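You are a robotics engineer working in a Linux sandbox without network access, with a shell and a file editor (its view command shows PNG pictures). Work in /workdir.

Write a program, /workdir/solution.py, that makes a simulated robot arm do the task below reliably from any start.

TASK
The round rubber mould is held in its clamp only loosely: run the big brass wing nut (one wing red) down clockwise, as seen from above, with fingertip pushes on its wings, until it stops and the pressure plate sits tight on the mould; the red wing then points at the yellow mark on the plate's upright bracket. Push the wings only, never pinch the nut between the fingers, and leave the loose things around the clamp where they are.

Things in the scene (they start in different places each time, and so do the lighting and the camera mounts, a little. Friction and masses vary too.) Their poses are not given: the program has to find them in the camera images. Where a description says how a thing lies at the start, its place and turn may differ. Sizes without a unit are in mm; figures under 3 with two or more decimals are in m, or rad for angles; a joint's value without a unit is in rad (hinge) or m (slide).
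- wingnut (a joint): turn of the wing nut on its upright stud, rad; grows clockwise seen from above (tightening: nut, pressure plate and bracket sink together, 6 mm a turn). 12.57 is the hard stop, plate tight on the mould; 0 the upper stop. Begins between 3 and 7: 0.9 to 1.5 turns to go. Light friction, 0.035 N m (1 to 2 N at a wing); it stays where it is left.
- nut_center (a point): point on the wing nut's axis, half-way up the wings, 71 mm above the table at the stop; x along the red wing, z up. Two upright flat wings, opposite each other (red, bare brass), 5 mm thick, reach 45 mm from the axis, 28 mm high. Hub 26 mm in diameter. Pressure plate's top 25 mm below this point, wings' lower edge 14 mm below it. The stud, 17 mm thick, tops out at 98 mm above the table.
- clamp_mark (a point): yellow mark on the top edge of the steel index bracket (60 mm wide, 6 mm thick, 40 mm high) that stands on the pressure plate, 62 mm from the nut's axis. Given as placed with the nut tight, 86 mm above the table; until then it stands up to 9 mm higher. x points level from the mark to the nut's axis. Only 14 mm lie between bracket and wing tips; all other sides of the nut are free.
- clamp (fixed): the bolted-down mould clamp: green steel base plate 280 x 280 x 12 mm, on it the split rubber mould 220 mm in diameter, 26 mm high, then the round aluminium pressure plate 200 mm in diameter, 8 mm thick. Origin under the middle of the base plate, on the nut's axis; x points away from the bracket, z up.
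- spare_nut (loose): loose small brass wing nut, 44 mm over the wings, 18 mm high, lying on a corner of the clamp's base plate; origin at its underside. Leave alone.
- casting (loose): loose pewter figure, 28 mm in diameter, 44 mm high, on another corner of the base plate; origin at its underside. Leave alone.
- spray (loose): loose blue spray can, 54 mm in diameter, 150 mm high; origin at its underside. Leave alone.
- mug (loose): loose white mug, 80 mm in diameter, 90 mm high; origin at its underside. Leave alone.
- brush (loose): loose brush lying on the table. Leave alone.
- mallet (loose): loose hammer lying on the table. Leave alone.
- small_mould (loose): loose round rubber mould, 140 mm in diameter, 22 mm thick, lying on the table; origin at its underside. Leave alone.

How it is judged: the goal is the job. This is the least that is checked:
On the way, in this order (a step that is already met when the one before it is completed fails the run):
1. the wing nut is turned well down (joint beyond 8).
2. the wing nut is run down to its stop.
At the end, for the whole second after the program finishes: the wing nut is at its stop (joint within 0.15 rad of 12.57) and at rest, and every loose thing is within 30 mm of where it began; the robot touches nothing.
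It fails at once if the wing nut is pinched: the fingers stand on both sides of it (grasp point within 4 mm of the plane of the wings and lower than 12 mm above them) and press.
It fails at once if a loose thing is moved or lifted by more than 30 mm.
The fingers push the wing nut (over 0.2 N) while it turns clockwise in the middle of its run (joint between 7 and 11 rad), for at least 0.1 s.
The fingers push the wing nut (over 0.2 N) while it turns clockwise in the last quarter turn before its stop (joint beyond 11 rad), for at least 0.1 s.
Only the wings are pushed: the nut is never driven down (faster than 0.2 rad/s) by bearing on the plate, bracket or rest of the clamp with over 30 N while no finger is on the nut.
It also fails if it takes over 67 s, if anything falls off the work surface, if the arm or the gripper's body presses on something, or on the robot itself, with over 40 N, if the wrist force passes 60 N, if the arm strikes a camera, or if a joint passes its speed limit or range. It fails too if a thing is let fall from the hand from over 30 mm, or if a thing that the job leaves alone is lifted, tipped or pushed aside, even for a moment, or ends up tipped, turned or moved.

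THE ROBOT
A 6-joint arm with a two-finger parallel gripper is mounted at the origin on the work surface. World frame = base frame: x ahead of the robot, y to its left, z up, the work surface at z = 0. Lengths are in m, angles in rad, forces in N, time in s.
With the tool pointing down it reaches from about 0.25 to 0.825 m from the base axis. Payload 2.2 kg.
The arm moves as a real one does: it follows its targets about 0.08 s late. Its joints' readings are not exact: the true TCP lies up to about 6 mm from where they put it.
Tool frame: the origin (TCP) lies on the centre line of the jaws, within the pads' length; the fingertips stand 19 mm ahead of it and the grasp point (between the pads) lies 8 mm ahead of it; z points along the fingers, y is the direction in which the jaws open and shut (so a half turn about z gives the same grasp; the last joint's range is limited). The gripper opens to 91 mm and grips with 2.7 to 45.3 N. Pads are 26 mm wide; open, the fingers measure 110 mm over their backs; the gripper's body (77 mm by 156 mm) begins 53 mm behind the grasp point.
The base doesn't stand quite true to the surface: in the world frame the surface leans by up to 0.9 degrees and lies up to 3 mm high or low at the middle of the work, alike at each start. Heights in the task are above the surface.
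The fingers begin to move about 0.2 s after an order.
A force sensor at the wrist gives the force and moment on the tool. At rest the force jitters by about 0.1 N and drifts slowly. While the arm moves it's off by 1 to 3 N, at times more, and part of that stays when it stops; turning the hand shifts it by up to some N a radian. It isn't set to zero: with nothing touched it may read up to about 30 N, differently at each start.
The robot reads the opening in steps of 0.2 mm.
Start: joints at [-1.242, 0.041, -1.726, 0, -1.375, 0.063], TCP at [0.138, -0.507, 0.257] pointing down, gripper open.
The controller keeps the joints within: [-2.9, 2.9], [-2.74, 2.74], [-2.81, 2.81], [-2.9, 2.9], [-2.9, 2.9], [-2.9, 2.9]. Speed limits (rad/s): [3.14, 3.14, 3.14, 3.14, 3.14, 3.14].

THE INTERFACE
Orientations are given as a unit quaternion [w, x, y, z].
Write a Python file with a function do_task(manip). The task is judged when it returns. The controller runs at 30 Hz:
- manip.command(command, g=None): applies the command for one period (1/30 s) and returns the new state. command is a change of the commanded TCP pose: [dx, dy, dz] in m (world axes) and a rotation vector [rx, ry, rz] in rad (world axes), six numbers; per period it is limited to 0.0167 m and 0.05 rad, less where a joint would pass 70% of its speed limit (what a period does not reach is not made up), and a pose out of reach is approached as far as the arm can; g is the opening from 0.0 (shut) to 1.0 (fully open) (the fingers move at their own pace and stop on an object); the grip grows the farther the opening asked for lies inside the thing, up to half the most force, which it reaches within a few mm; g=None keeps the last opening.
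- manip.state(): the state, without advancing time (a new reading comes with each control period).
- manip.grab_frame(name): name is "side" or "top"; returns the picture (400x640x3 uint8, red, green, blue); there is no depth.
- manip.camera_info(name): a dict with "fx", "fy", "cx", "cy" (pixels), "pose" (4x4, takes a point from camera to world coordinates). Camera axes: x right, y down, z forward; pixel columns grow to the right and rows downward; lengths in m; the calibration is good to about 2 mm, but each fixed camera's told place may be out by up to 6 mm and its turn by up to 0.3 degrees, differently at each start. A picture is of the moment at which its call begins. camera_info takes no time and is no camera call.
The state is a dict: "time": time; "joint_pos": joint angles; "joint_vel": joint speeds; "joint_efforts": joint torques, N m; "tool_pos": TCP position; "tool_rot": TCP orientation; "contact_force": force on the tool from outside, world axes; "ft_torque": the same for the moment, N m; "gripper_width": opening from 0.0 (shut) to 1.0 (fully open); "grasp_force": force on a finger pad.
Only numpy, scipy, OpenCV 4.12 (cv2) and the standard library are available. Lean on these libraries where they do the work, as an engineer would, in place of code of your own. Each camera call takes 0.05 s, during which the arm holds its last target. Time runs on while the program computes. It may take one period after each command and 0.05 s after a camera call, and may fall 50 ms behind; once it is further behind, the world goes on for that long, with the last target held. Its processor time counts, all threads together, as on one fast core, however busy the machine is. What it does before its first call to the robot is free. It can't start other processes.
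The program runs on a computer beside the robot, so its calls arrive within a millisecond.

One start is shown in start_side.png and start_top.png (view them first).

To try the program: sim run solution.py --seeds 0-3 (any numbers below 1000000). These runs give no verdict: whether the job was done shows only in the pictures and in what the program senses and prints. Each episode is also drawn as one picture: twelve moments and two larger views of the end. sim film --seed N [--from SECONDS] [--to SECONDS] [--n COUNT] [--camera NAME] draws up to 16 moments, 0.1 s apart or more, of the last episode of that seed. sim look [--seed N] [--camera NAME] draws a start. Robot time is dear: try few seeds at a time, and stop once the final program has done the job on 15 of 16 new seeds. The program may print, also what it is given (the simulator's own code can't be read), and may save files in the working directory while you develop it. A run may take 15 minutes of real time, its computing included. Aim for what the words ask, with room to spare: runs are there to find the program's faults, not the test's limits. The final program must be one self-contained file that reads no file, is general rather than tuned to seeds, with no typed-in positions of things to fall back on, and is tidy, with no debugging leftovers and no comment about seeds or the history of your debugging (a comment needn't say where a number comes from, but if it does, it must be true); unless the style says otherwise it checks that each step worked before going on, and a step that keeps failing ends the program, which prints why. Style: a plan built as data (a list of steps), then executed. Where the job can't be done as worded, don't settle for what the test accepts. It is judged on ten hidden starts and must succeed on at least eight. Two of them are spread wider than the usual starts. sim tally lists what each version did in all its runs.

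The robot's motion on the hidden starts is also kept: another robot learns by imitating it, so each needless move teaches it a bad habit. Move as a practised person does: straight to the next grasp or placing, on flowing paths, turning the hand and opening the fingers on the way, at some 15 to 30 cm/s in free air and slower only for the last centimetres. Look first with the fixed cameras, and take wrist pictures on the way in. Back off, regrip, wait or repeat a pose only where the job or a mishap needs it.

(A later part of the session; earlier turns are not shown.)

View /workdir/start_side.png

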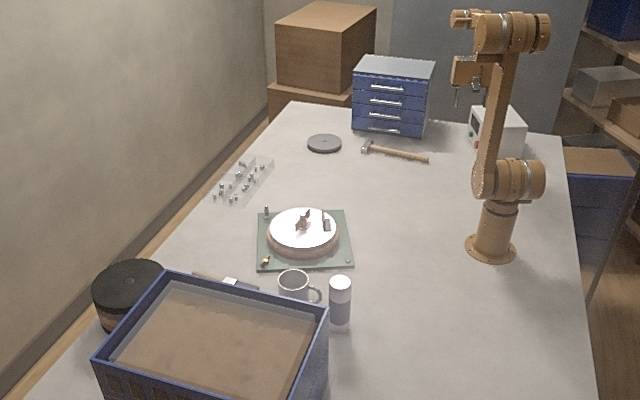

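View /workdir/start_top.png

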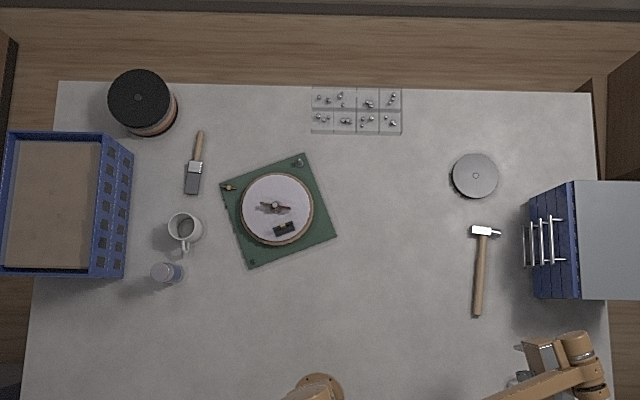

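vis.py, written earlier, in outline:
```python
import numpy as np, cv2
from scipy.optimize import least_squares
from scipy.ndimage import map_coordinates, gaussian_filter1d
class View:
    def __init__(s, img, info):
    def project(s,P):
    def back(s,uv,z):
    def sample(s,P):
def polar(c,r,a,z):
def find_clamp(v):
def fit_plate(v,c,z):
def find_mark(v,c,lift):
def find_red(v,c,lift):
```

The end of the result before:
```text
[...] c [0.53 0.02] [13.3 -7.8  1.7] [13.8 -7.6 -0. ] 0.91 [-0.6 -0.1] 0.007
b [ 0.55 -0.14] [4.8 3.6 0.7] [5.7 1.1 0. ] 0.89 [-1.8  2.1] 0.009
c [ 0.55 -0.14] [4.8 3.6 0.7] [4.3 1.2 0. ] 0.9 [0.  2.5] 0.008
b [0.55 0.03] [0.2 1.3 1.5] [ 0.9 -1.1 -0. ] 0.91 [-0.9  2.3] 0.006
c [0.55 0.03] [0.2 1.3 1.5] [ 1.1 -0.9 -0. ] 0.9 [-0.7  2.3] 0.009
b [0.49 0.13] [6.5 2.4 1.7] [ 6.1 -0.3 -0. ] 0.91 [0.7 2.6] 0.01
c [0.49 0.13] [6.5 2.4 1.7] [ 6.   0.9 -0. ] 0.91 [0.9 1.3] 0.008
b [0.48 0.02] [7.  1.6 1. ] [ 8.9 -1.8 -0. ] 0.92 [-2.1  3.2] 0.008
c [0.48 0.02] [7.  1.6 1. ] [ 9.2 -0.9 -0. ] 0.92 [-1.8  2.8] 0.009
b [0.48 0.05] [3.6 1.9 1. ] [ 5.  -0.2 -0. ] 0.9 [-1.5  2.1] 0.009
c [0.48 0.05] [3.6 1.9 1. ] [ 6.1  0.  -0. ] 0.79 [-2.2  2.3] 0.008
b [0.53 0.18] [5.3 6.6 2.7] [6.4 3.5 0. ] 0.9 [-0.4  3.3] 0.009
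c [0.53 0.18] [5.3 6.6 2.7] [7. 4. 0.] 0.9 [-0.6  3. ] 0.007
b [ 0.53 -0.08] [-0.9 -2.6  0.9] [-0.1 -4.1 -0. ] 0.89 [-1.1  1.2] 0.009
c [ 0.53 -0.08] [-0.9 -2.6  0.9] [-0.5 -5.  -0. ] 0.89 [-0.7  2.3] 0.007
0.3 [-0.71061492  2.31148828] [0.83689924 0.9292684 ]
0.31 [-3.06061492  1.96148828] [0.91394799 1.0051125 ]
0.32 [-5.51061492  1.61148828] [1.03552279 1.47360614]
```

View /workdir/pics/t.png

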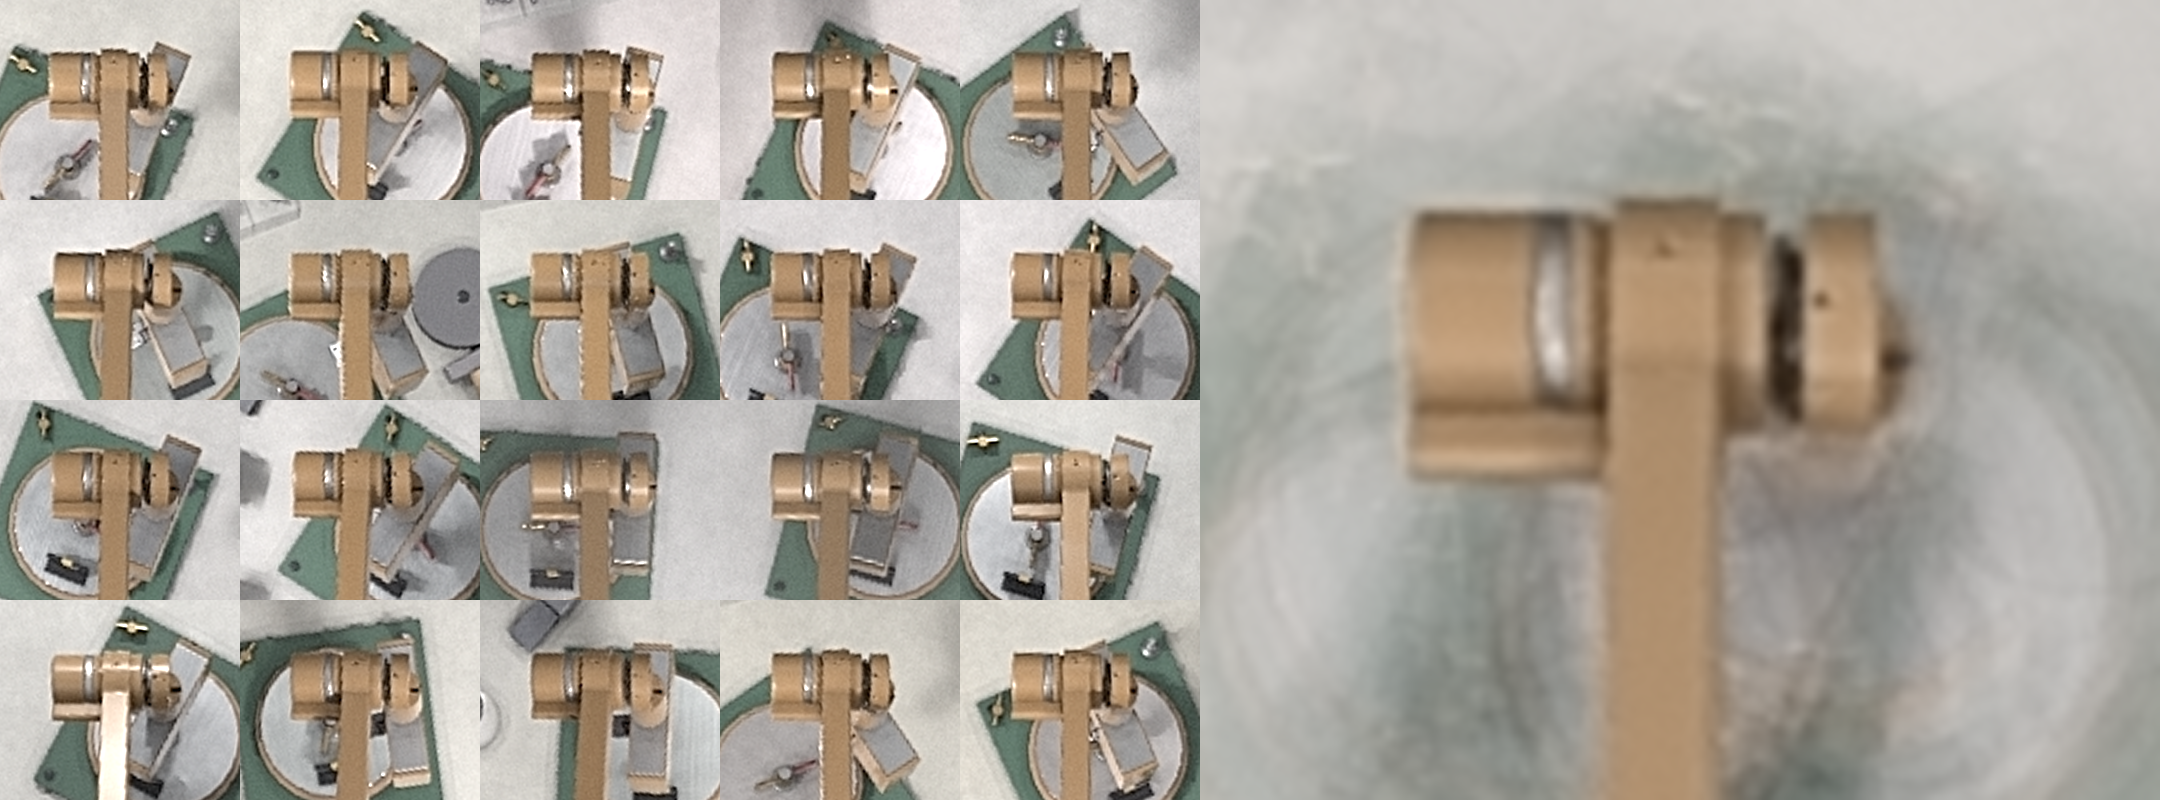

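```bash
cd /workdir; mkdir -p looks; time (for s in $(seq 100 219); do f=$(sim look --seed $s --camera top | awk '{print $2}'); mv $f looks/$s.png; done); ls looks | wc -l
cat > t5.py <<'E'
import pickle,glob
from vis import *
I=pickle.load(open(sorted(glob.glob('data/g_*.pkl'))[0],'rb'))['top_info']
R=[];C=[]
for f in sorted(glob.glob('looks/*.png')):
    im=cv2.imread(f)[...,::-1].copy();v=View(im,I)
    c0,sc=find_clamp(v); c,r,q=fit_plate(v,c0,.053); m=find_mark(v,c,.007); w=find_red(v,c,.007)
    R.append([int(f[6:9]),*c,sc,np.linalg.norm(c-c0)*1000,q,m[0]-np.pi,m[1],m[2]-m[0],w[1],w[2],(m[0]-w[0]-1.86)%(2*np.pi)+1.86])
    u=v.project([*c,.05]);C.append(cv2.resize(cv2.getRectSubPix(im,(120,120),tuple(u)),None,fx=2,fy=2,interpolation=cv2.INTER_CUBIC))
R=np.array(R);np.set_printoptions(precision=3,suppress=True,linewidth=150)
print('seed x y score shift inl yaw yel dark-mark red red2 q0');print(R.min(0));print(np.median(R,0));print(R.max(0))
rows=[]
for k,sg in((3,1),(5,1),(7,1),(9,1)):
    o=np.argsort(sg*R[:,k])[:6];print(R[o]);rows.append(np.hstack([C[i] for i in o]))
cv2.imwrite('pics/t.png',np.vstack(rows)[...,::-1])
E
python3 t5.py
```

View /workdir/pics/t.png

```text
120
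seed x y score shift inl yaw yel dark-mark red red2 q0
[100.      0.429  -0.226   0.062   0.236   0.417  -0.576   9.849  -0.07    0.073   0.001   3.054]
[159.5     0.539  -0.013   0.102   1.805   0.875   0.057  17.198  -0.009   0.158   0.005   4.896]
[219.      0.636   0.169   0.135   5.192   1.      0.611  24.872   0.079   0.28    0.025   6.99 ]
[[165.      0.525  -0.027   0.062   1.248   0.825   0.497  14.094   0.026   0.104   0.004   4.424]
 [173.      0.511  -0.056   0.062   5.192   0.567  -0.009  12.748  -0.044   0.073   0.003   4.355]
 [127.      0.5    -0.054   0.065   1.655   0.617   0.497  10.838  -0.017   0.093   0.003   5.245]
 [122.      0.574  -0.209   0.066   3.484   0.55   -0.305  12.868   0.044   0.145   0.014   4.477]
 [138.      0.631   0.154   0.066   3.249   0.758   0.541  17.802   0.026   0.128   0.005   5.149]
 [206.      0.586   0.019   0.066   1.88    0.542  -0.175  13.007  -0.017   0.155   0.016   4.346]]
[[102.      0.53    0.072   0.085   1.73    0.417  -0.227  11.721  -0.035   0.155   0.007   6.981]
 [177.      0.451  -0.173   0.093   2.729   0.433   0.044  15.412  -0.026   0.086   0.005   6.816]
 [130.      0.451  -0.149   0.094   1.769   0.442  -0.148  10.52    0.044   0.175   0.004   3.901]
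 [111.      0.475  -0.091   0.125   1.183   0.458   0.244  17.81   -0.026   0.176   0.004   6.039]
 [159.      0.519  -0.108   0.102   0.978   0.467  -0.288  15.276   0.017   0.114   0.006   5.123]
 [133.      0.532  -0.055   0.094   1.3     0.467   0.052  12.421   0.061   0.136   0.005   3.107]]
[[135.      0.463  -0.154   0.084   2.028   0.558   0.593   9.849   0.061   0.153   0.01    6.283]
 [130.      0.451  -0.149   0.094   1.769   0.442  -0.148  10.52    0.044   0.175   0.004   3.901]
 [127.      0.5    -0.054   0.065   1.655   0.617   0.497  10.838  -0.017   0.093   0.003   5.245]
 [121.      0.492  -0.046   0.08    2.224   0.817   0.122  11.245   0.009   0.12    0.005   5.009]
 [102.      0.53    0.072   0.085   1.73    0.417  -0.227  11.721  -0.035   0.155   0.007   6.981]
 [219.      0.515  -0.113   0.073   1.859   0.942   0.611  11.952   0.      0.107   0.004   6.615]]
[[173.      0.511  -0.056   0.062   5.192   0.567  -0.009  12.748  -0.044   0.073   0.003   4.355]
 [134.      0.526  -0.112   0.111   1.875   0.925   0.349  15.393  -0.07    0.085   0.004   3.386]
 [177.      0.451  -0.173   0.093   2.729   0.433   0.044  15.412  -0.026   0.086   0.005   6.816]
 [158.      0.559   0.042   0.067   2.216   0.908   0.113  14.468   0.035   0.093   0.003   6.99 ]
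 [127.      0.5    -0.054   0.065   1.655   0.617   0.497  10.838  -0.017   0.093   0.003   5.245]
 [199.      0.491  -0.109   0.071   0.859   0.917  -0.454  14.687  -0.017   0.098   0.001   3.124]]

real	5m20.579s
user	0m4.875s
sys	0m1.429s
```

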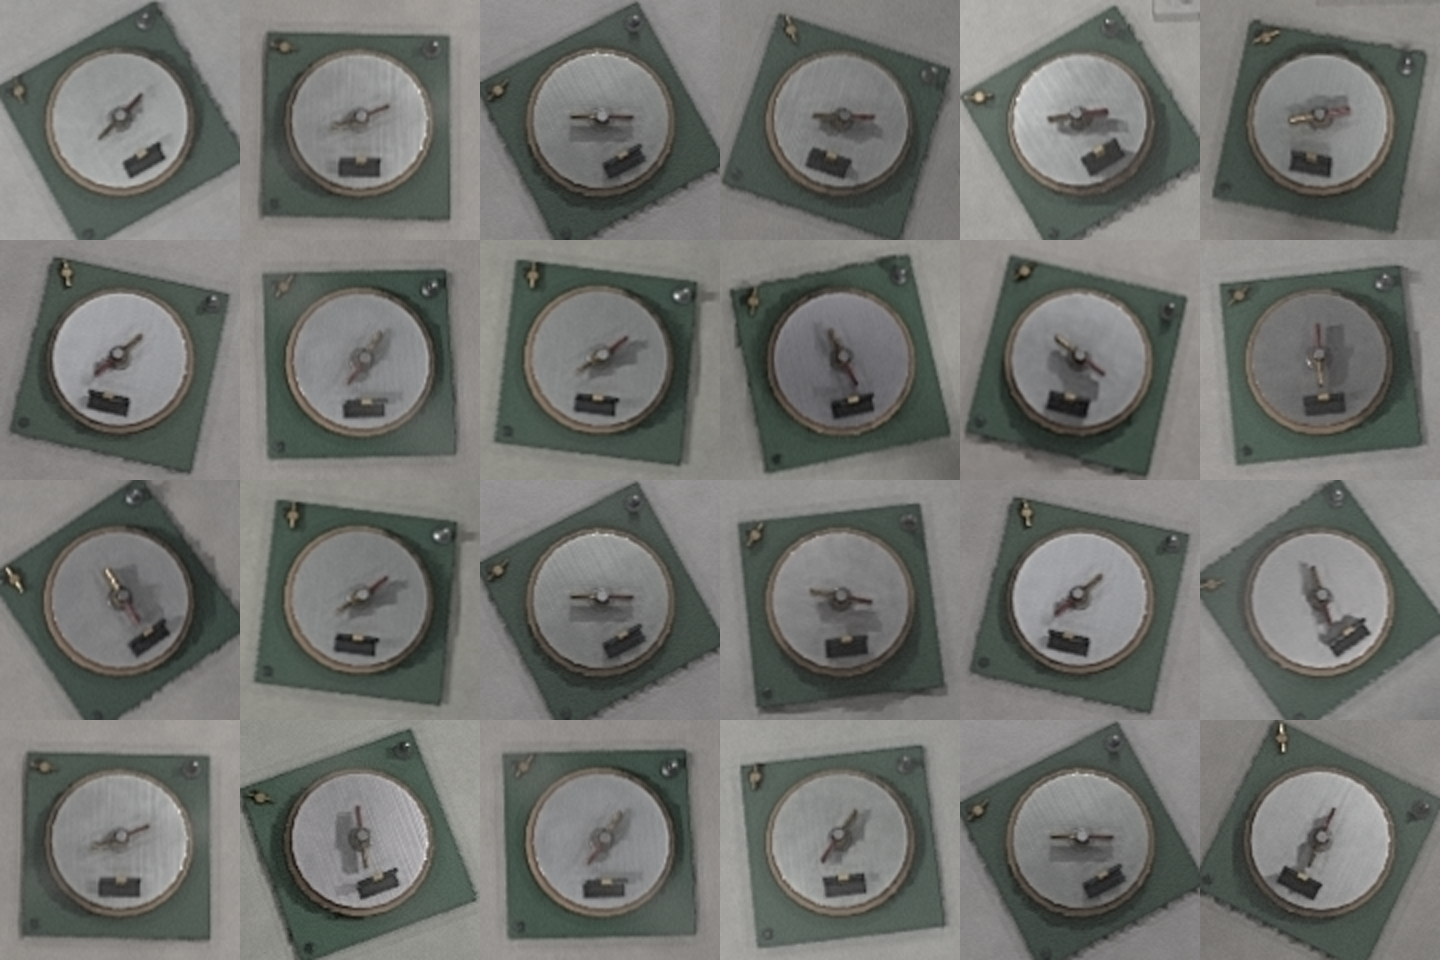

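```bash
cd /workdir; cat > solution.py <<'E'
"""Run the wing nut of the mould clamp down to its stop.

The shut fingertips dip in behind the brass wing and stir it round in one stroke,
between hub and bracket, until the wrist feels the stop. The top camera finds the
clamp and also sights the wrist on the way in, which cancels the errors of the
camera's pose and of the joint readings.

Bearings are world angles about z, anticlockwise. A "turn" is a place on the nut's
thread, clockwise, in the units of its joint; the fingertips' turn is the one at which
the brass wing would point at them.
"""
from collections import deque, namedtuple

import cv2
import numpy as np
from scipy.interpolate import BPoly
from scipy.ndimage import gaussian_filter1d
from scipy.optimize import least_squares
from scipy.spatial.transform import Rotation

PERIOD = 1 / 30
UP = np.array([0.0, 0.0, 1.0])

# The clamp; heights are those with the nut tight.
STOP_TURN = 4 * np.pi
MID_START_TURN = 5.0
RISE_PER_RAD = 0.006 / (2 * np.pi)
PLATE_RADIUS = 0.100
PLATE_TOP = 0.046
WING_TOP = 0.085
WING_THICKNESS = 0.005
MARK_TOP = 0.086

# The robot.
TIP_AHEAD = 0.019
FINGER_WIDTH = 0.028
WRIST_HEIGHT = 0.30             # wrist axis above the TCP, tool pointing down
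WRIST_ROLL_LIMIT = 2.6
# The orange wrist housing seen from above: boxes (outward from, to, leftward from, to)
# in mm from the TCP.
WRIST_OUTLINE = [(-38, 27, 78, 107), (-38, -22, 58, 78), (-29, 27, 19, 65),
                 (-70, -29, 30, 58), (-29, 26, -9, 8)]

# The stroke: an ellipse that keeps the shut fingers midway between hub and bracket.
ORBIT_X, ORBIT_Y = 0.037, 0.040
DEPTH = 0.016                   # fingertips below the wings' top
ENTRY_HEIGHT = 0.028            # above the orbit, where the dip starts to curve round
ENTRY_BEHIND, LANDING_BEHIND = 1.7, 1.0     # rad behind the brass wing
SEATED_TURN = STOP_TURN - np.arcsin((FINGER_WIDTH + WING_THICKNESS) / 2 / ORBIT_Y)
SEAT_MARGIN = 0.25              # rad either side of SEATED_TURN in which the stop is sought
TIGHT_TOLERANCE = 0.12          # rad between red wing and mark

FREE_SPEED, SIGHT_SPEED, STIR_SPEED, SEAT_SPEED = 0.28, 0.12, 0.09, 0.015
ACCELERATION = 0.5
BUMP_FORCE, SEAT_FORCE = 12.0, 5.0
MAX_FAILURES = 3


class StepFailed(Exception):
    """A step's check did not pass; the message says why."""


def require(condition, why):
    if not condition:
        raise StepFailed(why)


def unit(vector):
    return vector / np.linalg.norm(vector)


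def wrap(angle):
    return (angle + np.pi) % (2 * np.pi) - np.pi


def level_axes(bearing):
    """The level unit vectors along a bearing and to the left of it."""
    c, s = np.cos(bearing), np.sin(bearing)
    return np.array([c, s, 0.0]), np.array([-s, c, 0.0])


def polar(centre, radius, bearing, z):
    radius, bearing, z = np.broadcast_arrays(radius, bearing, z)
    return np.stack([centre[0] + radius * np.cos(bearing),
                     centre[1] + radius * np.sin(bearing), z], axis=-1)


def bezier(*controls):
    return BPoly(np.array(controls)[:, None], [0, 1])(np.linspace(0, 1, 200))


def rise(turn):
    """How far nut, plate and bracket stand above their tight heights."""
    return (STOP_TURN - turn) * RISE_PER_RAD


# ------------------------------------------------------------------ seeing

class TopView:
    """A picture from the top camera, read at world points."""

    def __init__(self, manip):
        self.info = manip.camera_info("top")
        self.image = manip.grab_frame("top").astype(np.float32)

    def colours(self, grid):
        """Red, green and blue seen at a two-dimensional grid of world points."""
        info, pose = self.info, np.asarray(self.info["pose"])
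        local = (grid - pose[:3, 3]) @ pose[:3, :3]
        pixels = local[..., :2] / local[..., 2:] * [info["fx"], info["fy"]]
        pixels += [info["cx"], info["cy"]]
        seen = cv2.remap(self.image, pixels.astype(np.float32), None, cv2.INTER_CUBIC,
                         borderMode=cv2.BORDER_REPLICATE)
        return np.moveaxis(seen, -1, 0)


def find_base_plate(view):
    """Rough place of the nut's axis: a green ring round a disc that is not green."""
    cell = 0.004
    x, y = np.meshgrid(np.arange(0.1, 0.95, cell), np.arange(-0.6, 0.6, cell), indexing="ij")
    r, g, b = view.colours(np.stack([x, y, np.full_like(x, 0.025)], axis=-1))
    green = np.clip(cv2.GaussianBlur((g - (r + b) / 2) / (g + 20), (0, 0), 1), -0.02, 0.2)
    offsets = np.arange(-35, 36) * cell
    radius = np.hypot(*np.meshgrid(offsets, offsets))
    ring, disc = (radius > 0.118) & (radius < 0.138), radius < 0.105
    score = cv2.filter2D(green, -1, (ring / ring.sum() - disc / disc.sum()).astype(np.float32))
    best = np.unravel_index(score.argmax(), score.shape)
    require(score[best] > 0.025, "the clamp's green base plate is not in sight")
    return np.array([x[best], y[best]])


def fit_plate(view, centre, turn):
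    """The nut's axis, from a circle fitted to the rim of the pressure plate."""
    z = PLATE_TOP + rise(turn)
    bearings = np.linspace(0, 2 * np.pi, 120, endpoint=False)
    radius = PLATE_RADIUS - 0.001
    for span in (0.007, 0.004):
        radii = np.arange(radius - span, radius + span, 0.0004)
        blue = view.colours(polar(centre, radii, bearings[:, None], z))[2]
        slope = gaussian_filter1d(blue, 3, axis=1, order=1, mode="nearest")
        rim = polar(centre, radii[slope.argmin(axis=1)], bearings, z)[:, :2]
        fit = least_squares(lambda c: np.linalg.norm(rim - c, axis=1) - radius, centre,
                            loss="cauchy", f_scale=0.001)
        centre = fit.x
    require(np.mean(np.abs(fit.fun) < 0.002) > 0.4, "the pressure plate's rim is not clear")
    return np.array([*centre, 0.0])


def find_mark(view, centre, turn):
    """Bearing of the yellow mark, sought on the dark bracket."""
    bearings = np.radians(np.arange(0, 360, 0.5))
    foot = polar(centre, np.linspace(0.070, 0.080, 5)[:, None], bearings, PLATE_TOP + rise(turn))
    brightness = gaussian_filter1d(view.colours(foot).mean(axis=(0, 1)), 24, mode="wrap")
    on_bracket = np.abs(wrap(bearings - bearings[brightness.argmin()])) < 0.4
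    edge = polar(centre, np.linspace(0.060, 0.068, 5)[:, None], bearings, MARK_TOP + rise(turn))
    r, g, b = view.colours(edge).mean(axis=1)
    yellow = gaussian_filter1d((r + g) / 2 - b, 7, mode="wrap")
    yellow = (yellow - np.median(yellow)) * on_bracket
    require(yellow.max() > 4, "the yellow mark is not in sight")
    return bearings[yellow.argmax()]


def read_turn(view, centre, mark, expected):
    """The nut's turn by its red wing, within half a revolution of the expected one."""
    bearings = np.radians(np.arange(360))
    radii, heights = np.meshgrid(np.linspace(0.020, 0.043, 8),
                                 WING_TOP + rise(expected) - np.linspace(0, 0.023, 4))
    wing = polar(centre, radii.reshape(-1, 1), bearings, heights.reshape(-1, 1))
    r, g, b = view.colours(wing).mean(axis=1)
    red = gaussian_filter1d((r - 2 * g + b) / ((r + g + b) / 3 + 10), 3, mode="wrap")
    require(red.max() - np.median(red) > 0.035, "the red wing is not in sight")
    return expected + wrap(mark - bearings[red.argmax()] - expected)


def find_wrist(view, state):
    """Where the camera sees the wrist, less where the joints put it."""
    search = 30
    outward, leftward = level_axes(state["joint_pos"][0])
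    a, b = np.meshgrid(np.arange(-58 - search, 46 + search),
                       np.arange(-10 - search, 122 + search), indexing="ij")
    grid = (a[..., None] * outward + b[..., None] * leftward) / 1000
    red, _, blue = view.colours(grid + state["tool_pos"] + WRIST_HEIGHT * UP)
    orange = np.clip((red - blue) / (red + blue + 20), 0.03, 0.2)
    outline = np.zeros_like(orange)
    for a0, a1, b0, b1 in WRIST_OUTLINE:
        outline[(a >= a0) & (a <= a1) & (b >= b0) & (b <= b1)] = 1
    template = cv2.GaussianBlur(outline, (0, 0), 2)[search:-search, search:-search]
    _, score, _, (j, i) = cv2.minMaxLoc(cv2.matchTemplate(orange, template, cv2.TM_CCOEFF_NORMED))
    require(score > 0.55, "the wrist is not recognised in the top picture")
    return ((i - search) * outward + (j - search) * leftward) / 1000


# ------------------------------------------------------------------ moving

class Arm:
    """Follows paths with the fingers shut, carrying its speed from one into the next."""

    def __init__(self, manip):
        self.manip = manip
        self.state = manip.state()
        self.target = np.array(self.state["tool_pos"])
        self.rotation = Rotation.from_quat(np.roll(self.state["tool_rot"], -1))
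        self.speed = 0.0
        self.heading = -UP
        self.forces = deque([self.state["contact_force"]], maxlen=6)

    def recent_force(self):
        return np.median(self.forces, axis=0)

    def command(self, target, spin=(0.0, 0.0, 0.0)):
        self.state = self.manip.command(np.concatenate([target - self.target, spin]), g=0.0)
        self.target = target
        self.rotation = Rotation.from_rotvec(spin) * self.rotation
        self.forces.append(self.state["contact_force"])

    def follow(self, path, speed, end_speed=0.0, rotation=None, until=None):
        """Follow a dense path; halt and return True as soon as until(force) holds."""
        along = np.r_[0, np.cumsum(np.linalg.norm(np.diff(path, axis=0), axis=1))]
        speeds = np.sqrt(np.minimum(self.speed ** 2 + 2 * ACCELERATION * along,
                                    end_speed ** 2 + 2 * ACCELERATION * (along[-1] - along)))
        speeds = np.minimum(speeds, speed)
        times = np.r_[0, np.cumsum(2 * np.diff(along) / (speeds[1:] + speeds[:-1]))]
        phase = np.linspace(0, 1, max(round(times[-1] / PERIOD), 1) + 1)
        targets = np.column_stack([np.interp(phase[1:] * times[-1], times, x) for x in path.T])
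        spin = np.zeros(3) if rotation is None else (rotation * self.rotation.inv()).as_rotvec()
        for target, share in zip(targets, np.diff(phase ** 2 * (3 - 2 * phase))):
            self.command(target, spin * share)
            if until is not None and until(self.state["contact_force"]):
                self.speed = 0.0
                return True
        self.speed, self.heading = end_speed, unit(path[-1] - path[-2])
        return False

    def give_way(self):
        """Pull the target back to where the hand is, so that it presses no further."""
        self.command(np.array(self.state["tool_pos"]))

    def pointing_down(self, jaw_bearing):
        """The nearer tool-down orientation, within range, with the jaws along a bearing."""
        roll = self.state["joint_pos"][5] - self.state["joint_pos"][0]
        options = []
        for bearing in (jaw_bearing, jaw_bearing + np.pi):
            y_axis, x_axis = level_axes(bearing)
            rotation = Rotation.from_matrix(np.column_stack([x_axis, y_axis, -UP]))
            yaw = (rotation * self.rotation.inv()).as_rotvec()[2]
            options.append((abs(roll - yaw) > WRIST_ROLL_LIMIT - 0.4, abs(yaw), rotation))
        return min(options, key=lambda option: option[:2])[2]


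# ------------------------------------------------------------------ the job

class Job:
    """What is known of the clamp, and the steps that tighten it."""

    def __init__(self, manip):
        self.manip = manip
        self.arm = Arm(manip)
        self.centre = None              # nut's axis as the camera sees it
        self.mark = None                # bearing of the yellow mark
        self.turn = MID_START_TURN
        self.sight_error = np.zeros(3)  # camera's view of the hand, less the joints'
        self.free_force = None          # wrist reading with nothing touched
        self.stop_felt = False

    def orbit(self, turn):
        """TCP position(s) on the stroke."""
        x_axis, y_axis = level_axes(self.mark + np.pi)
        turn = np.asarray(turn)[..., None]
        return (self.centre - self.sight_error
                + ORBIT_X * np.cos(turn) * x_axis - ORBIT_Y * np.sin(turn) * y_axis
                + (WING_TOP + rise(turn) - DEPTH + TIP_AHEAD) * UP)

    def hand_turn(self, near):
        """The fingertips' present turn, within half a revolution of a given one."""
        x_axis, y_axis = level_axes(self.mark + np.pi)
        offset = self.arm.state["tool_pos"] - (self.centre - self.sight_error)
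        return near + wrap(np.arctan2(-offset @ y_axis / ORBIT_Y, offset @ x_axis / ORBIT_X) - near)

    def entry(self):
        return self.orbit(self.turn - ENTRY_BEHIND) + ENTRY_HEIGHT * UP

    def bumped(self, force):
        return np.linalg.norm(force - self.free_force) > BUMP_FORCE

    def follow_gently(self, path, speed, end_speed, mishap):
        if self.arm.follow(path, speed, end_speed, until=self.bumped):
            self.arm.give_way()
            raise StepFailed(mishap)

    def survey(self):
        view = TopView(self.manip)
        self.centre = fit_plate(view, find_base_plate(view), self.turn)
        self.mark = find_mark(view, self.centre, self.turn)
        self.turn = read_turn(view, self.centre, self.mark, self.turn)

    def reach(self):
        """Swing over the clamp, shutting the fingers and turning their thin way to the bracket."""
        start, entry = self.arm.target, self.entry()
        way = (entry - start) * [1, 1, 0]
        end = entry + 0.05 * UP - 0.02 * unit(way)
        lead_in = unit(UP - unit(way)) * min(0.07, 0.3 * np.linalg.norm(way))
        self.arm.follow(bezier(start, start + 0.3 * way, end + lead_in, end), FREE_SPEED,
                        SIGHT_SPEED, rotation=self.arm.pointing_down(self.mark))
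        require(np.linalg.norm(self.arm.state["tool_pos"] - end) < 0.04,
                "the arm does not reach the clamp")
        self.free_force = self.arm.recent_force()

    def sight_wrist(self):
        state = self.manip.state()
        self.sight_error = find_wrist(TopView(self.manip), state)

    def dip(self):
        """Come down between the wings and curve into the stroke."""
        start, entry = self.arm.target, self.entry()
        descent = bezier(start, start + 0.018 * self.arm.heading, entry + 0.02 * UP, entry)
        bend = np.linspace(0, np.pi / 2, 60)[1:]
        behind = LANDING_BEHIND + (ENTRY_BEHIND - LANDING_BEHIND) * np.cos(bend)
        curve = self.orbit(self.turn - behind) + np.outer(ENTRY_HEIGHT * (1 - np.sin(bend)), UP)
        self.follow_gently(descent, SIGHT_SPEED, STIR_SPEED, "the hand met something above the nut")
        self.follow_gently(curve, STIR_SPEED, STIR_SPEED, "the fingertips landed on something")
        require(self.arm.state["gripper_width"] < 0.05, "the fingers are not shut")

    def stir(self):
        """Push the brass wing round to just short of the stop."""
        turns = np.linspace(self.turn - LANDING_BEHIND, SEATED_TURN - SEAT_MARGIN, 600)
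        for part in np.array_split(turns, 1):
            self.follow_gently(self.orbit(part), STIR_SPEED, SEAT_SPEED, "the stroke was blocked")

    def seat(self):
        """Creep on until the wing pushes back."""
        self.turn = STOP_TURN
        path = self.orbit(SEATED_TURN + np.linspace(-SEAT_MARGIN, SEAT_MARGIN, 60))
        forward = unit(path[-1] - path[0])
        running = self.arm.recent_force()
        self.stop_felt = self.arm.follow(
            path, SEAT_SPEED, until=lambda force: (running - force) @ forward > SEAT_FORCE)
        require(self.stop_felt, "no stop was felt where it should be")

    def withdraw(self):
        """Ease off the wing, then up and aside, out of the camera's way."""
        x_axis, y_axis = level_axes(self.mark + np.pi)
        aside = y_axis * np.sign(y_axis[1])
        start = self.arm.target
        end = self.centre - self.sight_error + 0.03 * x_axis + 0.11 * aside + 0.17 * UP
        turn = self.hand_turn(self.turn)
        eased = start + self.orbit(turn - 0.2) - self.orbit(turn)
        clear = eased + 0.04 * UP
        path = np.vstack([bezier(start, eased, eased, clear),
                          bezier(clear, clear + 0.03 * UP, end - 0.04 * aside, end)[1:]])
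        self.arm.follow(path, FREE_SPEED)

    def check(self):
        self.turn = read_turn(TopView(self.manip), self.centre, self.mark, self.turn)
        require(abs(self.turn - STOP_TURN) < TIGHT_TOLERANCE,
                f"the red wing is {STOP_TURN - self.turn:.2f} rad short of the mark")


Step = namedtuple("Step", "name action resume_at")
PLAN = [
    Step("survey", Job.survey, "survey"),
    Step("reach", Job.reach, "reach"),
    Step("sight wrist", Job.sight_wrist, "sight wrist"),
    Step("dip", Job.dip, "withdraw"),
    Step("stir", Job.stir, "withdraw"),
    Step("seat", Job.seat, "withdraw"),
    Step("withdraw", Job.withdraw, "withdraw"),
    Step("check", Job.check, "reach"),
]


def do_task(manip):
    job = Job(manip)
    names = [step.name for step in PLAN]
    index = failures = 0
    while index < len(PLAN):
        step = PLAN[index]
        try:
            step.action(job)
            index += 1
        except StepFailed as why:
            failures += 1
            print(f"{step.name}: {why}")
            if failures >= MAX_FAILURES:
                print("Giving up.")
                return
            index = names.index(step.resume_at)
    print(f"The nut is tight: red wing {abs(job.turn - STOP_TURN):.2f} rad from the mark.")
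E
cat > dev_tail.py <<'E'

import pickle,time
_do=do_task
class Spy:
    def __init__(s,m): s.m=m;s.log=[];s.fr=[];s.step=''
    def command(s,c,g=None):
        st=s.m.command(c,g);s.log.append((s.step,np.array(c),st));return st
    def state(s): return s.m.state()
    def camera_info(s,n): return s.m.camera_info(n)
    def grab_frame(s,n):
        st=s.m.state();im=s.m.grab_frame(n);s.fr.append((s.step,im,st));return im
def do_task(m):
    spy=Spy(m);J={}
    def w(step):
        def f(job):
            spy.step=step.name;J['j']=job
            step.action(job)
            if step.name=='survey':J['q0']=job.turn
            if step.name=='seat':J['seat']=job.hand_turn(SEATED_TURN)-SEATED_TURN
        return step._replace(action=f)
    PLAN[:]=[w(s) for s in PLAN]
    _do(spy);j=J['j']
    pk={}
    for n,c,st in spy.log:
        if n!='reach':pk[n]=round(max(pk.get(n,0),float(np.linalg.norm(st['contact_force']-j.free_force))),1)
    print('c',j.centre[:2].round(3),'yaw %.2f q0 %.2f'%(j.mark-np.pi,J['q0']),'err',(-j.sight_error[:2]*1000).round(1),'seat %.3f final %.3f'%(J.get('seat',9),j.turn-STOP_TURN),pk)
    pickle.dump(dict(log=spy.log,fr=spy.fr,c=j.centre,mark=j.mark,e=j.sight_error,f0=j.free_force,info=m.camera_info('top')),open('/workdir/data/r_%d.pkl'%time.time_ns(),'wb'))
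E
cat solution.py dev_tail.py > dev.py; sim run dev.py --seeds 0-1
```

```text
seed 0: ran (10.75 s)
  peaks (forces smoothed over 0.04 s; joint_speed as a share of its limit): {'wrist_N': 7.92, 'joint_speed': 0.38}
  printed:
    The nut is tight: red wing 0.02 rad from the mark.
    c [ 0.529 -0.041] yaw -0.58 q0 3.53 err [-0.1 -1. ] seat 0.034 final -0.017 {'dip': 2.6, 'stir': 4.0, 'seat': 6.8, 'withdraw': 7.5}
seed 1: ran (10.38 s)
  peaks (forces smoothed over 0.04 s; joint_speed as a share of its limit): {'wrist_N': 9.36, 'joint_speed': 0.23}
  printed:
    The nut is tight: red wing 0.03 rad from the mark.
    c [0.528 0.02 ] yaw 0.54 q0 5.45 err [ 9.5 -6.3] seat 0.109 final -0.035 {'dip': 2.5, 'stir': 4.8, 'seat': 8.3, 'withdraw': 9.7}
seed 0 drawn, picture: /workdir/pics/film_28_0.png
seed 1 drawn, picture: /workdir/pics/film_28_1.png
2 run
```

```bash
cd /workdir; cat > t6.py <<'E'
import pickle,glob,sys,numpy as np
np.set_printoptions(precision=1,suppress=True,linewidth=150)
D=pickle.load(open(sorted(glob.glob('data/r_*.pkl'))[int(sys.argv[1])],'rb'))
L=D['log'];C=D['c']-D['e']
for i in range(1,len(L),int(sys.argv[2])):
    n,c,s=L[i];p=s['tool_pos']-C;r=np.hypot(*p[:2]);er=np.r_[p[:2]/r,0];et=np.cross(er,[0,0,1]);f=s['contact_force']-D['f0']
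    v=np.linalg.norm(s['tool_pos']-L[i-1][2]['tool_pos'])/(s['time']-L[i-1][2]['time'])
    print('%-8s %.2f dt %.3f r %.1f z %.1f v %.0f'%(n,s['time'],s['time']-L[i-1][2]['time'],r*1e3,p[2]*1e3,v*1e3),np.array([f@er,f@et,f[2]]),'g %.2f %.1f'%(s['gripper_width'],s['grasp_force']))
E
python3 t6.py -2 2; sim film --seed 1 --from 2.8 --to 10.3 --n 16
```

View /workdir/pics/film_28_1.png

```text
reach    0.12 dt 0.033 r 656.0 z 256.7 v 1 [ 2.   0.  -0.6] g 1.00 0.0
reach    0.18 dt 0.033 r 655.7 z 257.6 v 20 [ 1.6  0.4 -0.4] g 1.00 0.0
reach    0.25 dt 0.033 r 654.0 z 259.7 v 52 [ 2.1 -0.3 -0.7] g 1.00 0.0
reach    0.32 dt 0.033 r 649.1 z 260.7 v 88 [2.4 0.2 0.9] g 0.96 0.0
reach    0.38 dt 0.033 r 640.9 z 260.0 v 135 [ 3.6  0.4 -0.3] g 0.89 0.0
reach    0.45 dt 0.033 r 630.2 z 259.0 v 170 [ 2.7  0.7 -0.3] g 0.81 0.0
reach    0.52 dt 0.033 r 617.5 z 258.2 v 199 [1.9 1.4 0.5] g 0.73 0.0
reach    0.58 dt 0.033 r 602.9 z 257.7 v 227 [0.2 1.2 0.3] g 0.65 0.0
reach    0.65 dt 0.033 r 586.3 z 257.3 v 257 [ 2.1  0.1 -1.9] g 0.57 0.0
reach    0.72 dt 0.033 r 568.1 z 256.7 v 277 [ 1.6 -0.5 -2.3] g 0.49 0.0
reach    0.78 dt 0.033 r 549.4 z 256.1 v 282 [ 1.7  0.  -1.7] g 0.40 0.0
reach    0.85 dt 0.033 r 530.7 z 255.3 v 282 [ 2.9  0.4 -1.1] g 0.32 0.0
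reach    0.92 dt 0.033 r 512.1 z 254.3 v 280 [ 2.2  1.1 -1.2] g 0.24 0.0
reach    0.98 dt 0.033 r 493.4 z 253.3 v 281 [ 1.7 -0.8 -0.4] g 0.16 0.0
reach    1.05 dt 0.033 r 474.8 z 252.2 v 281 [2.9 1.  1.1] g 0.08 0.0
reach    1.12 dt 0.033 r 456.1 z 250.9 v 281 [ 2.9  0.6 -0.9] g 0.02 0.0
reach    1.18 dt 0.033 r 437.5 z 249.6 v 282 [ 3.   1.  -1.3] g 0.01 0.0
reach    1.25 dt 0.033 r 418.8 z 248.2 v 283 [ 1.5  0.1 -0.2] g 0.01 0.0
reach    1.32 dt 0.033 r 400.2 z 246.6 v 282 [ 1.7 -0.2  1.2] g 0.01 0.0
reach    1.38 dt 0.033 r 381.6 z 245.0 v 283 [ 0.  -0.6  0.5] g 0.01 0.0
reach    1.45 dt 0.033 r 363.1 z 243.3 v 282 [-0.6 -0.7 -1.1] g 0.01 0.0
reach    1.52 dt 0.033 r 344.6 z 241.5 v 281 [ 2.1 -0.4  0.2] g 0.01 0.0
reach    1.58 dt 0.033 r 326.2 z 239.6 v 281 [ 0.7  1.3 -1.9] g 0.01 0.0
reach    1.65 dt 0.033 r 307.8 z 237.8 v 281 [ 0.6  2.  -1.1] g 0.01 0.0
reach    1.72 dt 0.033 r 289.4 z 236.7 v 279 [ 2.4  0.3 -0.7] g 0.01 0.0
reach    1.78 dt 0.033 r 271.0 z 235.3 v 280 [1.6 1.3 0.8] g 0.01 0.0
reach    1.85 dt 0.033 r 253.0 z 232.4 v 281 [ 0.2 -0.2  2.9] g 0.01 0.0
reach    1.92 dt 0.033 r 235.4 z 228.2 v 280 [ 0.9 -0.3  1.1] g 0.01 0.0
reach    1.98 dt 0.033 r 218.3 z 223.3 v 279 [ 1.8  0.5 -0.2] g 0.01 0.0
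reach    2.05 dt 0.033 r 200.9 z 219.5 v 278 [ 1.3  0.3 -0.1] g 0.01 0.0
reach    2.12 dt 0.033 r 183.3 z 216.5 v 278 [ 1.2  0.8 -1. ] g 0.01 0.0
reach    2.18 dt 0.033 r 165.7 z 213.3 v 279 [-0.7 -0.2 -0.8] g 0.01 0.0
reach    2.25 dt 0.033 r 148.4 z 209.7 v 279 [-0.9 -1.  -1.2] g 0.01 0.0
reach    2.32 dt 0.033 r 131.5 z 205.8 v 278 [-0.4 -0.8  0.5] g 0.01 0.0
reach    2.38 dt 0.033 r 115.0 z 201.4 v 278 [ 0.3 -0.   0.5] g 0.01 0.0
reach    2.45 dt 0.033 r 99.8 z 196.5 v 263 [ 1.4 -1.5  0.1] g 0.01 0.0
reach    2.52 dt 0.033 r 86.9 z 191.3 v 233 [0.6 0.3 1.4] g 0.01 0.0
reach    2.58 dt 0.033 r 76.7 z 185.9 v 200 [-0.3  0.7 -0.6] g 0.01 0.0
reach    2.65 dt 0.033 r 69.1 z 180.5 v 167 [ 0.1 -0.   0.6] g 0.01 0.0
dip      2.77 dt 0.033 r 61.6 z 173.4 v 67 [ 1.7 -0.7  0.4] g 0.01 0.0
dip      2.83 dt 0.033 r 57.1 z 169.6 v 106 [ 0.6 -0.9  0.5] g 0.01 0.0
dip      2.90 dt 0.033 r 52.3 z 163.6 v 126 [ 1.2 -0.2 -0.1] g 0.01 0.0
dip      2.97 dt 0.033 r 48.0 z 156.3 v 131 [ 1.5 -0.6 -0.1] g 0.01 0.0
dip      3.03 dt 0.033 r 44.1 z 148.7 v 130 [-0.1 -1.1 -0.5] g 0.01 0.0
dip      3.10 dt 0.033 r 41.0 z 140.8 v 127 [ 0.5 -1.  -0.7] g 0.01 0.0
dip      3.17 dt 0.033 r 38.2 z 133.4 v 114 [ 0.6 -0.8 -0.4] g 0.01 0.0
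dip      3.23 dt 0.033 r 35.2 z 127.7 v 90 [ 0.  -0.4 -1.6] g 0.01 0.0
dip      3.30 dt 0.033 r 33.6 z 122.6 v 85 [ 0.4 -0.8 -0.5] g 0.01 0.0
dip      3.37 dt 0.033 r 34.3 z 116.4 v 100 [ 1.1 -1.4 -0.9] g 0.01 0.0
dip      3.43 dt 0.033 r 35.7 z 110.3 v 103 [-0.1 -1.2  0.1] g 0.01 0.0
dip      3.50 dt 0.033 r 37.0 z 105.0 v 98 [ 0.9 -1.2 -1.1] g 0.01 0.0
dip      3.57 dt 0.033 r 38.5 z 100.4 v 98 [ 0.7 -1.6 -1.6] g 0.01 0.0
dip      3.63 dt 0.033 r 41.3 z 95.3 v 104 [ 0.2 -1.2 -2.2] g 0.01 0.0
stir     3.70 dt 0.033 r 42.7 z 92.6 v 84 [ 0.4 -1.8 -2. ] g 0.01 0.0
stir     3.77 dt 0.033 r 41.8 z 92.9 v 112 [ 0.4 -0.5 -1.1] g 0.01 0.0
stir     3.83 dt 0.033 r 40.5 z 94.1 v 120 [ 0.  -1.  -0.8] g 0.01 0.0
stir     3.90 dt 0.033 r 39.8 z 95.0 v 113 [ 0.1 -1.7 -0.8] g 0.01 0.0
stir     3.97 dt 0.033 r 39.4 z 95.3 v 104 [-0.2 -1.  -2.2] g 0.01 0.0
stir     4.03 dt 0.033 r 39.7 z 95.2 v 78 [-0.3 -2.5 -0.8] g 0.01 0.6
stir     4.10 dt 0.033 r 40.3 z 94.9 v 87 [-0.9 -2.5 -0.6] g 0.01 0.6
stir     4.17 dt 0.033 r 40.1 z 94.9 v 90 [-1.  -2.2 -0.4] g 0.01 0.6
stir     4.23 dt 0.033 r 39.5 z 94.9 v 93 [-1.5 -1.2 -1.1] g 0.01 0.6
stir     4.30 dt 0.033 r 38.7 z 94.9 v 95 [-0.8 -1.  -0.6] g 0.01 0.5
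stir     4.37 dt 0.033 r 37.9 z 94.8 v 93 [-1.7 -1.7  1.1] g 0.01 1.0
stir     4.43 dt 0.033 r 37.2 z 94.6 v 93 [-2.  -2.1  0. ] g 0.01 1.0
stir     4.50 dt 0.033 r 37.2 z 94.5 v 96 [-1.  -2.3  0.2] g 0.01 0.9
stir     4.57 dt 0.033 r 37.5 z 94.6 v 95 [-0.4 -1.2 -0.2] g 0.01 0.8
stir     4.63 dt 0.033 r 37.9 z 94.6 v 94 [ 0.5 -1.  -0.4] g 0.01 0.7
stir     4.70 dt 0.033 r 38.3 z 94.6 v 93 [-0.1  0.  -1.2] g 0.01 0.6
stir     4.77 dt 0.033 r 39.0 z 94.6 v 92 [-0.4 -0.4 -0.3] g 0.01 0.6
stir     4.83 dt 0.033 r 40.3 z 94.6 v 89 [-0.7 -0.5 -0.1] g 0.01 0.5
stir     4.90 dt 0.033 r 42.2 z 94.9 v 86 [ 0.1 -0.5 -0.3] g 0.01 0.4
stir     4.97 dt 0.033 r 42.5 z 94.9 v 95 [0.3 0.7 0.1] g 0.01 0.5
stir     5.03 dt 0.033 r 41.7 z 94.5 v 102 [-1.4 -1.3  0.5] g 0.01 1.1
stir     5.10 dt 0.033 r 41.4 z 94.1 v 92 [-1.  -2.4 -0.5] g 0.01 1.0
stir     5.17 dt 0.033 r 41.0 z 93.9 v 95 [ 0.  -1.3 -0. ] g 0.01 0.9
stir     5.23 dt 0.033 r 40.7 z 93.7 v 95 [-0.9 -2.4 -0.9] g 0.01 0.8
stir     5.30 dt 0.033 r 40.4 z 93.5 v 95 [ 0.9 -0.9  0. ] g 0.01 0.7
stir     5.37 dt 0.033 r 40.1 z 93.3 v 94 [ 0.9 -1.  -0.5] g 0.01 0.7
stir     5.43 dt 0.033 r 40.2 z 93.0 v 94 [ 0.7 -1.3 -1.3] g 0.01 0.6
stir     5.50 dt 0.033 r 40.9 z 92.8 v 90 [ 1.5 -1.1 -0.3] g 0.01 0.5
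stir     5.57 dt 0.033 r 40.8 z 92.6 v 90 [-0.2 -2.6  0.3] g 0.01 0.5
stir     5.63 dt 0.033 r 40.1 z 92.4 v 93 [-0.  -1.3 -0.2] g 0.01 0.5
stir     5.70 dt 0.033 r 39.0 z 92.3 v 91 [ 1.1 -2.3 -1.2] g 0.01 0.8
stir     5.77 dt 0.033 r 38.3 z 92.2 v 97 [ 0.6 -1.9 -0.6] g 0.01 0.8
stir     5.83 dt 0.033 r 37.9 z 91.9 v 97 [ 0.7 -2.3 -0.2] g 0.01 0.7
stir     5.90 dt 0.033 r 37.8 z 91.7 v 96 [ 1.2 -1.4 -0.6] g 0.01 0.6
stir     5.97 dt 0.033 r 37.8 z 91.4 v 94 [ 1.9 -2.1 -0.8] g 0.01 0.6
stir     6.03 dt 0.033 r 38.0 z 91.3 v 93 [ 0.6 -3.   0.6] g 0.01 0.5
stir     6.10 dt 0.033 r 38.4 z 91.2 v 92 [ 0.5 -1.6 -0.3] g 0.01 0.4
stir     6.17 dt 0.033 r 39.7 z 91.2 v 89 [ 0.  -2.  -0.2] g 0.01 0.4
stir     6.23 dt 0.033 r 41.9 z 90.1 v 86 [ 1.5 -1.4 -0.2] g 0.01 0.4
stir     6.30 dt 0.033 r 42.5 z 89.2 v 89 [ 0.  -2.2 -0.9] g 0.01 0.4
stir     6.37 dt 0.033 r 41.7 z 89.3 v 103 [ 0.4 -2.4 -1.8] g 0.01 0.5
stir     6.43 dt 0.033 r 40.7 z 89.4 v 105 [-0.6 -2.  -0.9] g 0.01 0.8
stir     6.50 dt 0.033 r 39.9 z 89.4 v 105 [-1.7 -3.1 -1.1] g 0.01 0.8
stir     6.57 dt 0.033 r 39.5 z 89.5 v 93 [-0.3 -2.9 -0.3] g 0.01 0.8
stir     6.63 dt 0.033 r 39.3 z 89.5 v 92 [-1.4 -2.4 -0.2] g 0.01 0.7
stir     6.70 dt 0.033 r 39.3 z 89.4 v 92 [-2.8 -3.9  0.2] g 0.01 0.7
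stir     6.77 dt 0.033 r 40.2 z 89.4 v 90 [-1.3 -2.2  0. ] g 0.01 0.6
stir     6.83 dt 0.033 r 40.6 z 89.3 v 76 [-0.7 -1.9 -1.8] g 0.01 0.5
seat     6.90 dt 0.033 r 40.3 z 89.3 v 47 [-1.3 -1.2 -0.8] g 0.01 0.5
seat     6.97 dt 0.033 r 39.7 z 89.2 v 22 [-0.6 -1.5  0.1] g 0.01 0.5
seat     7.03 dt 0.033 r 39.3 z 89.3 v 15 [-0.1 -0.7 -1. ] g 0.01 0.5
seat     7.10 dt 0.033 r 39.0 z 89.4 v 14 [-0.1 -1.3 -1. ] g 0.01 0.5
seat     7.17 dt 0.033 r 38.6 z 89.4 v 17 [ 0.  -1.5 -1.4] g 0.01 0.5
seat     7.23 dt 0.033 r 38.3 z 89.4 v 17 [-0.6 -0.9 -1.6] g 0.01 0.5
seat     7.30 dt 0.033 r 37.9 z 89.4 v 17 [-1.1 -1.1 -1.3] g 0.01 0.5
seat     7.37 dt 0.033 r 37.7 z 89.3 v 16 [-1.4 -1.5 -0.3] g 0.01 0.5
seat     7.43 dt 0.033 r 37.4 z 89.3 v 16 [-1.4 -1.3 -0.2] g 0.01 0.4
seat     7.50 dt 0.033 r 37.3 z 89.3 v 16 [-1.5 -1.4  0.1] g 0.01 0.4
seat     7.57 dt 0.033 r 37.2 z 89.2 v 16 [-1.7 -1.5 -0.5] g 0.01 0.4
seat     7.63 dt 0.033 r 37.2 z 89.2 v 15 [-1.4 -1.3 -0.5] g 0.01 0.4
seat     7.70 dt 0.033 r 37.2 z 89.2 v 15 [-1.6 -1.  -0.2] g 0.01 0.4
seat     7.77 dt 0.033 r 37.2 z 89.2 v 15 [-1.6 -0.8  0.2] g 0.01 0.4
seat     7.83 dt 0.033 r 37.1 z 89.1 v 15 [-1.4 -1.6  0.1] g 0.01 0.4
seat     7.90 dt 0.033 r 37.1 z 89.1 v 2 [-0.2 -6.3  2.1] g 0.01 3.2
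withdraw 7.97 dt 0.033 r 37.1 z 89.1 v 1 [-1.2 -8.1  4.3] g 0.01 3.9
withdraw 8.03 dt 0.033 r 37.1 z 89.1 v 0 [-1.7 -8.   4.2] g 0.01 3.8
withdraw 8.10 dt 0.033 r 37.1 z 89.1 v 2 [-2.4 -6.8  1.1] g 0.01 3.1
withdraw 8.17 dt 0.033 r 37.8 z 91.3 v 51 [-0.7  0.7 -1.8] g 0.01 0.1
withdraw 8.23 dt 0.033 r 37.3 z 97.3 v 103 [-0.7 -0.7 -1.6] g 0.01 0.0
withdraw 8.30 dt 0.033 r 35.8 z 105.0 v 129 [-0.4 -1.3  0.3] g 0.01 0.0
withdraw 8.37 dt 0.033 r 34.1 z 114.3 v 155 [-1.3 -1.1 -0.3] g 0.01 0.0
withdraw 8.43 dt 0.033 r 34.1 z 127.0 v 203 [-1.1  0.6 -0.6] g 0.01 0.0
withdraw 8.50 dt 0.033 r 37.4 z 141.1 v 235 [-1.7  1.  -0.8] g 0.01 0.0
withdraw 8.57 dt 0.033 r 46.9 z 155.2 v 289 [-0.9  0.2 -0.3] g 0.01 0.0
withdraw 8.63 dt 0.033 r 59.8 z 165.6 v 265 [-0.  -0.5  0.5] g 0.01 0.0
withdraw 8.70 dt 0.033 r 72.6 z 170.4 v 227 [-0.7 -0.6 -1. ] g 0.01 0.0
withdraw 8.77 dt 0.033 r 84.2 z 172.3 v 190 [-0.6 -0.3 -0.3] g 0.01 0.0
withdraw 8.83 dt 0.033 r 94.1 z 173.1 v 156 [-1.2 -0.3 -0.2] g 0.01 0.0
withdraw 8.90 dt 0.033 r 102.2 z 172.8 v 125 [-0.8 -1.7 -1.5] g 0.01 0.0
withdraw 8.97 dt 0.033 r 108.2 z 172.2 v 90 [-0.7 -1.3 -0.7] g 0.01 0.0
withdraw 9.03 dt 0.033 r 112.0 z 171.6 v 53 [-0.7 -1.  -0.8] g 0.01 0.0
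picture: /workdir/pics/part_0_1.png
```

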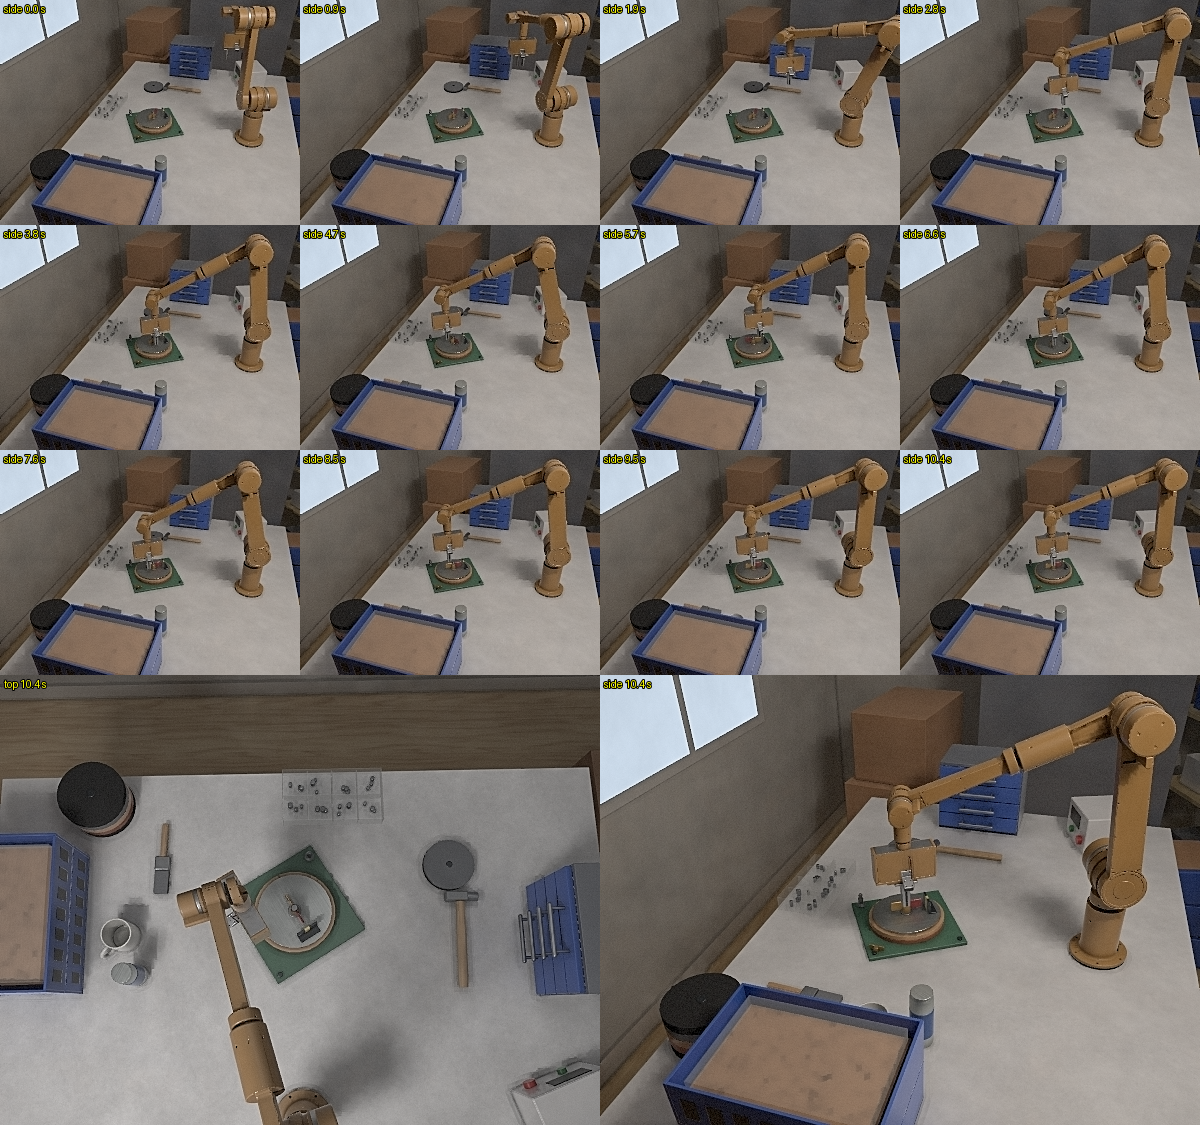

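```bash
cd /workdir; python3 - <<'E'
import pickle,glob,numpy as np
from scipy.spatial.transform import Rotation as R
np.set_printoptions(precision=2,suppress=True)
for f in sorted(glob.glob('data/r_*.pkl')):
    D=pickle.load(open(f,'rb'));s=D['fr'][1][2]
    z=R.from_quat(np.roll(s['tool_rot'],-1)).as_matrix()[:,2]
    i=[k for k,l in enumerate(D['log']) if l[0]=='reach'][-1]
    print(D['c'],-D['e']*1e3,'tilt',-z*300,'v',(D['log'][i][2]['tool_pos']-D['log'][i-1][2]['tool_pos'])*30e3)
for f in sorted(glob.glob('data/p_*.pkl')):
    D=pickle.load(open(f,'rb'))
    print([ -R.from_quat(np.roll(s['tool_rot'],-1)).as_matrix()[:2,2]*300 for t,n,im,s in D['frames'] if n=='top' and t in 'bc'])
E
```

```text
[0.53 0.02 0.  ] [ 9.48 -6.33 -0.  ] tilt [  1.05   0.03 300.  ] v [ 83.96 119.28 -81.99]
[ 0.53 -0.04  0.  ] [-0.12 -0.99 -0.  ] tilt [  0.56  -0.11 300.  ] v [ 90.63 108.67 -85.91]
[array([0.08, 0.59]), array([0.23, 0.58])]
[array([ 0.07, -0.05]), array([0.01, 0.48])]
[array([-0.18,  0.18]), array([-0.93,  0.29])]
[array([-0.16,  0.12]), array([-0.22,  0.62])]
[array([ 0.2 , -0.05]), array([-0.47,  0.39])]
[array([0.23, 0.13]), array([0.34, 0.45])]
[array([0.06, 0.13]), array([-0.75,  0.25])]
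[array([ 0.13, -0.04]), array([-0.66,  0.35])]
[array([0.01, 0.38]), array([0.01, 0.66])]
[array([-0.18,  0.12]), array([-0.38,  0.58])]
```

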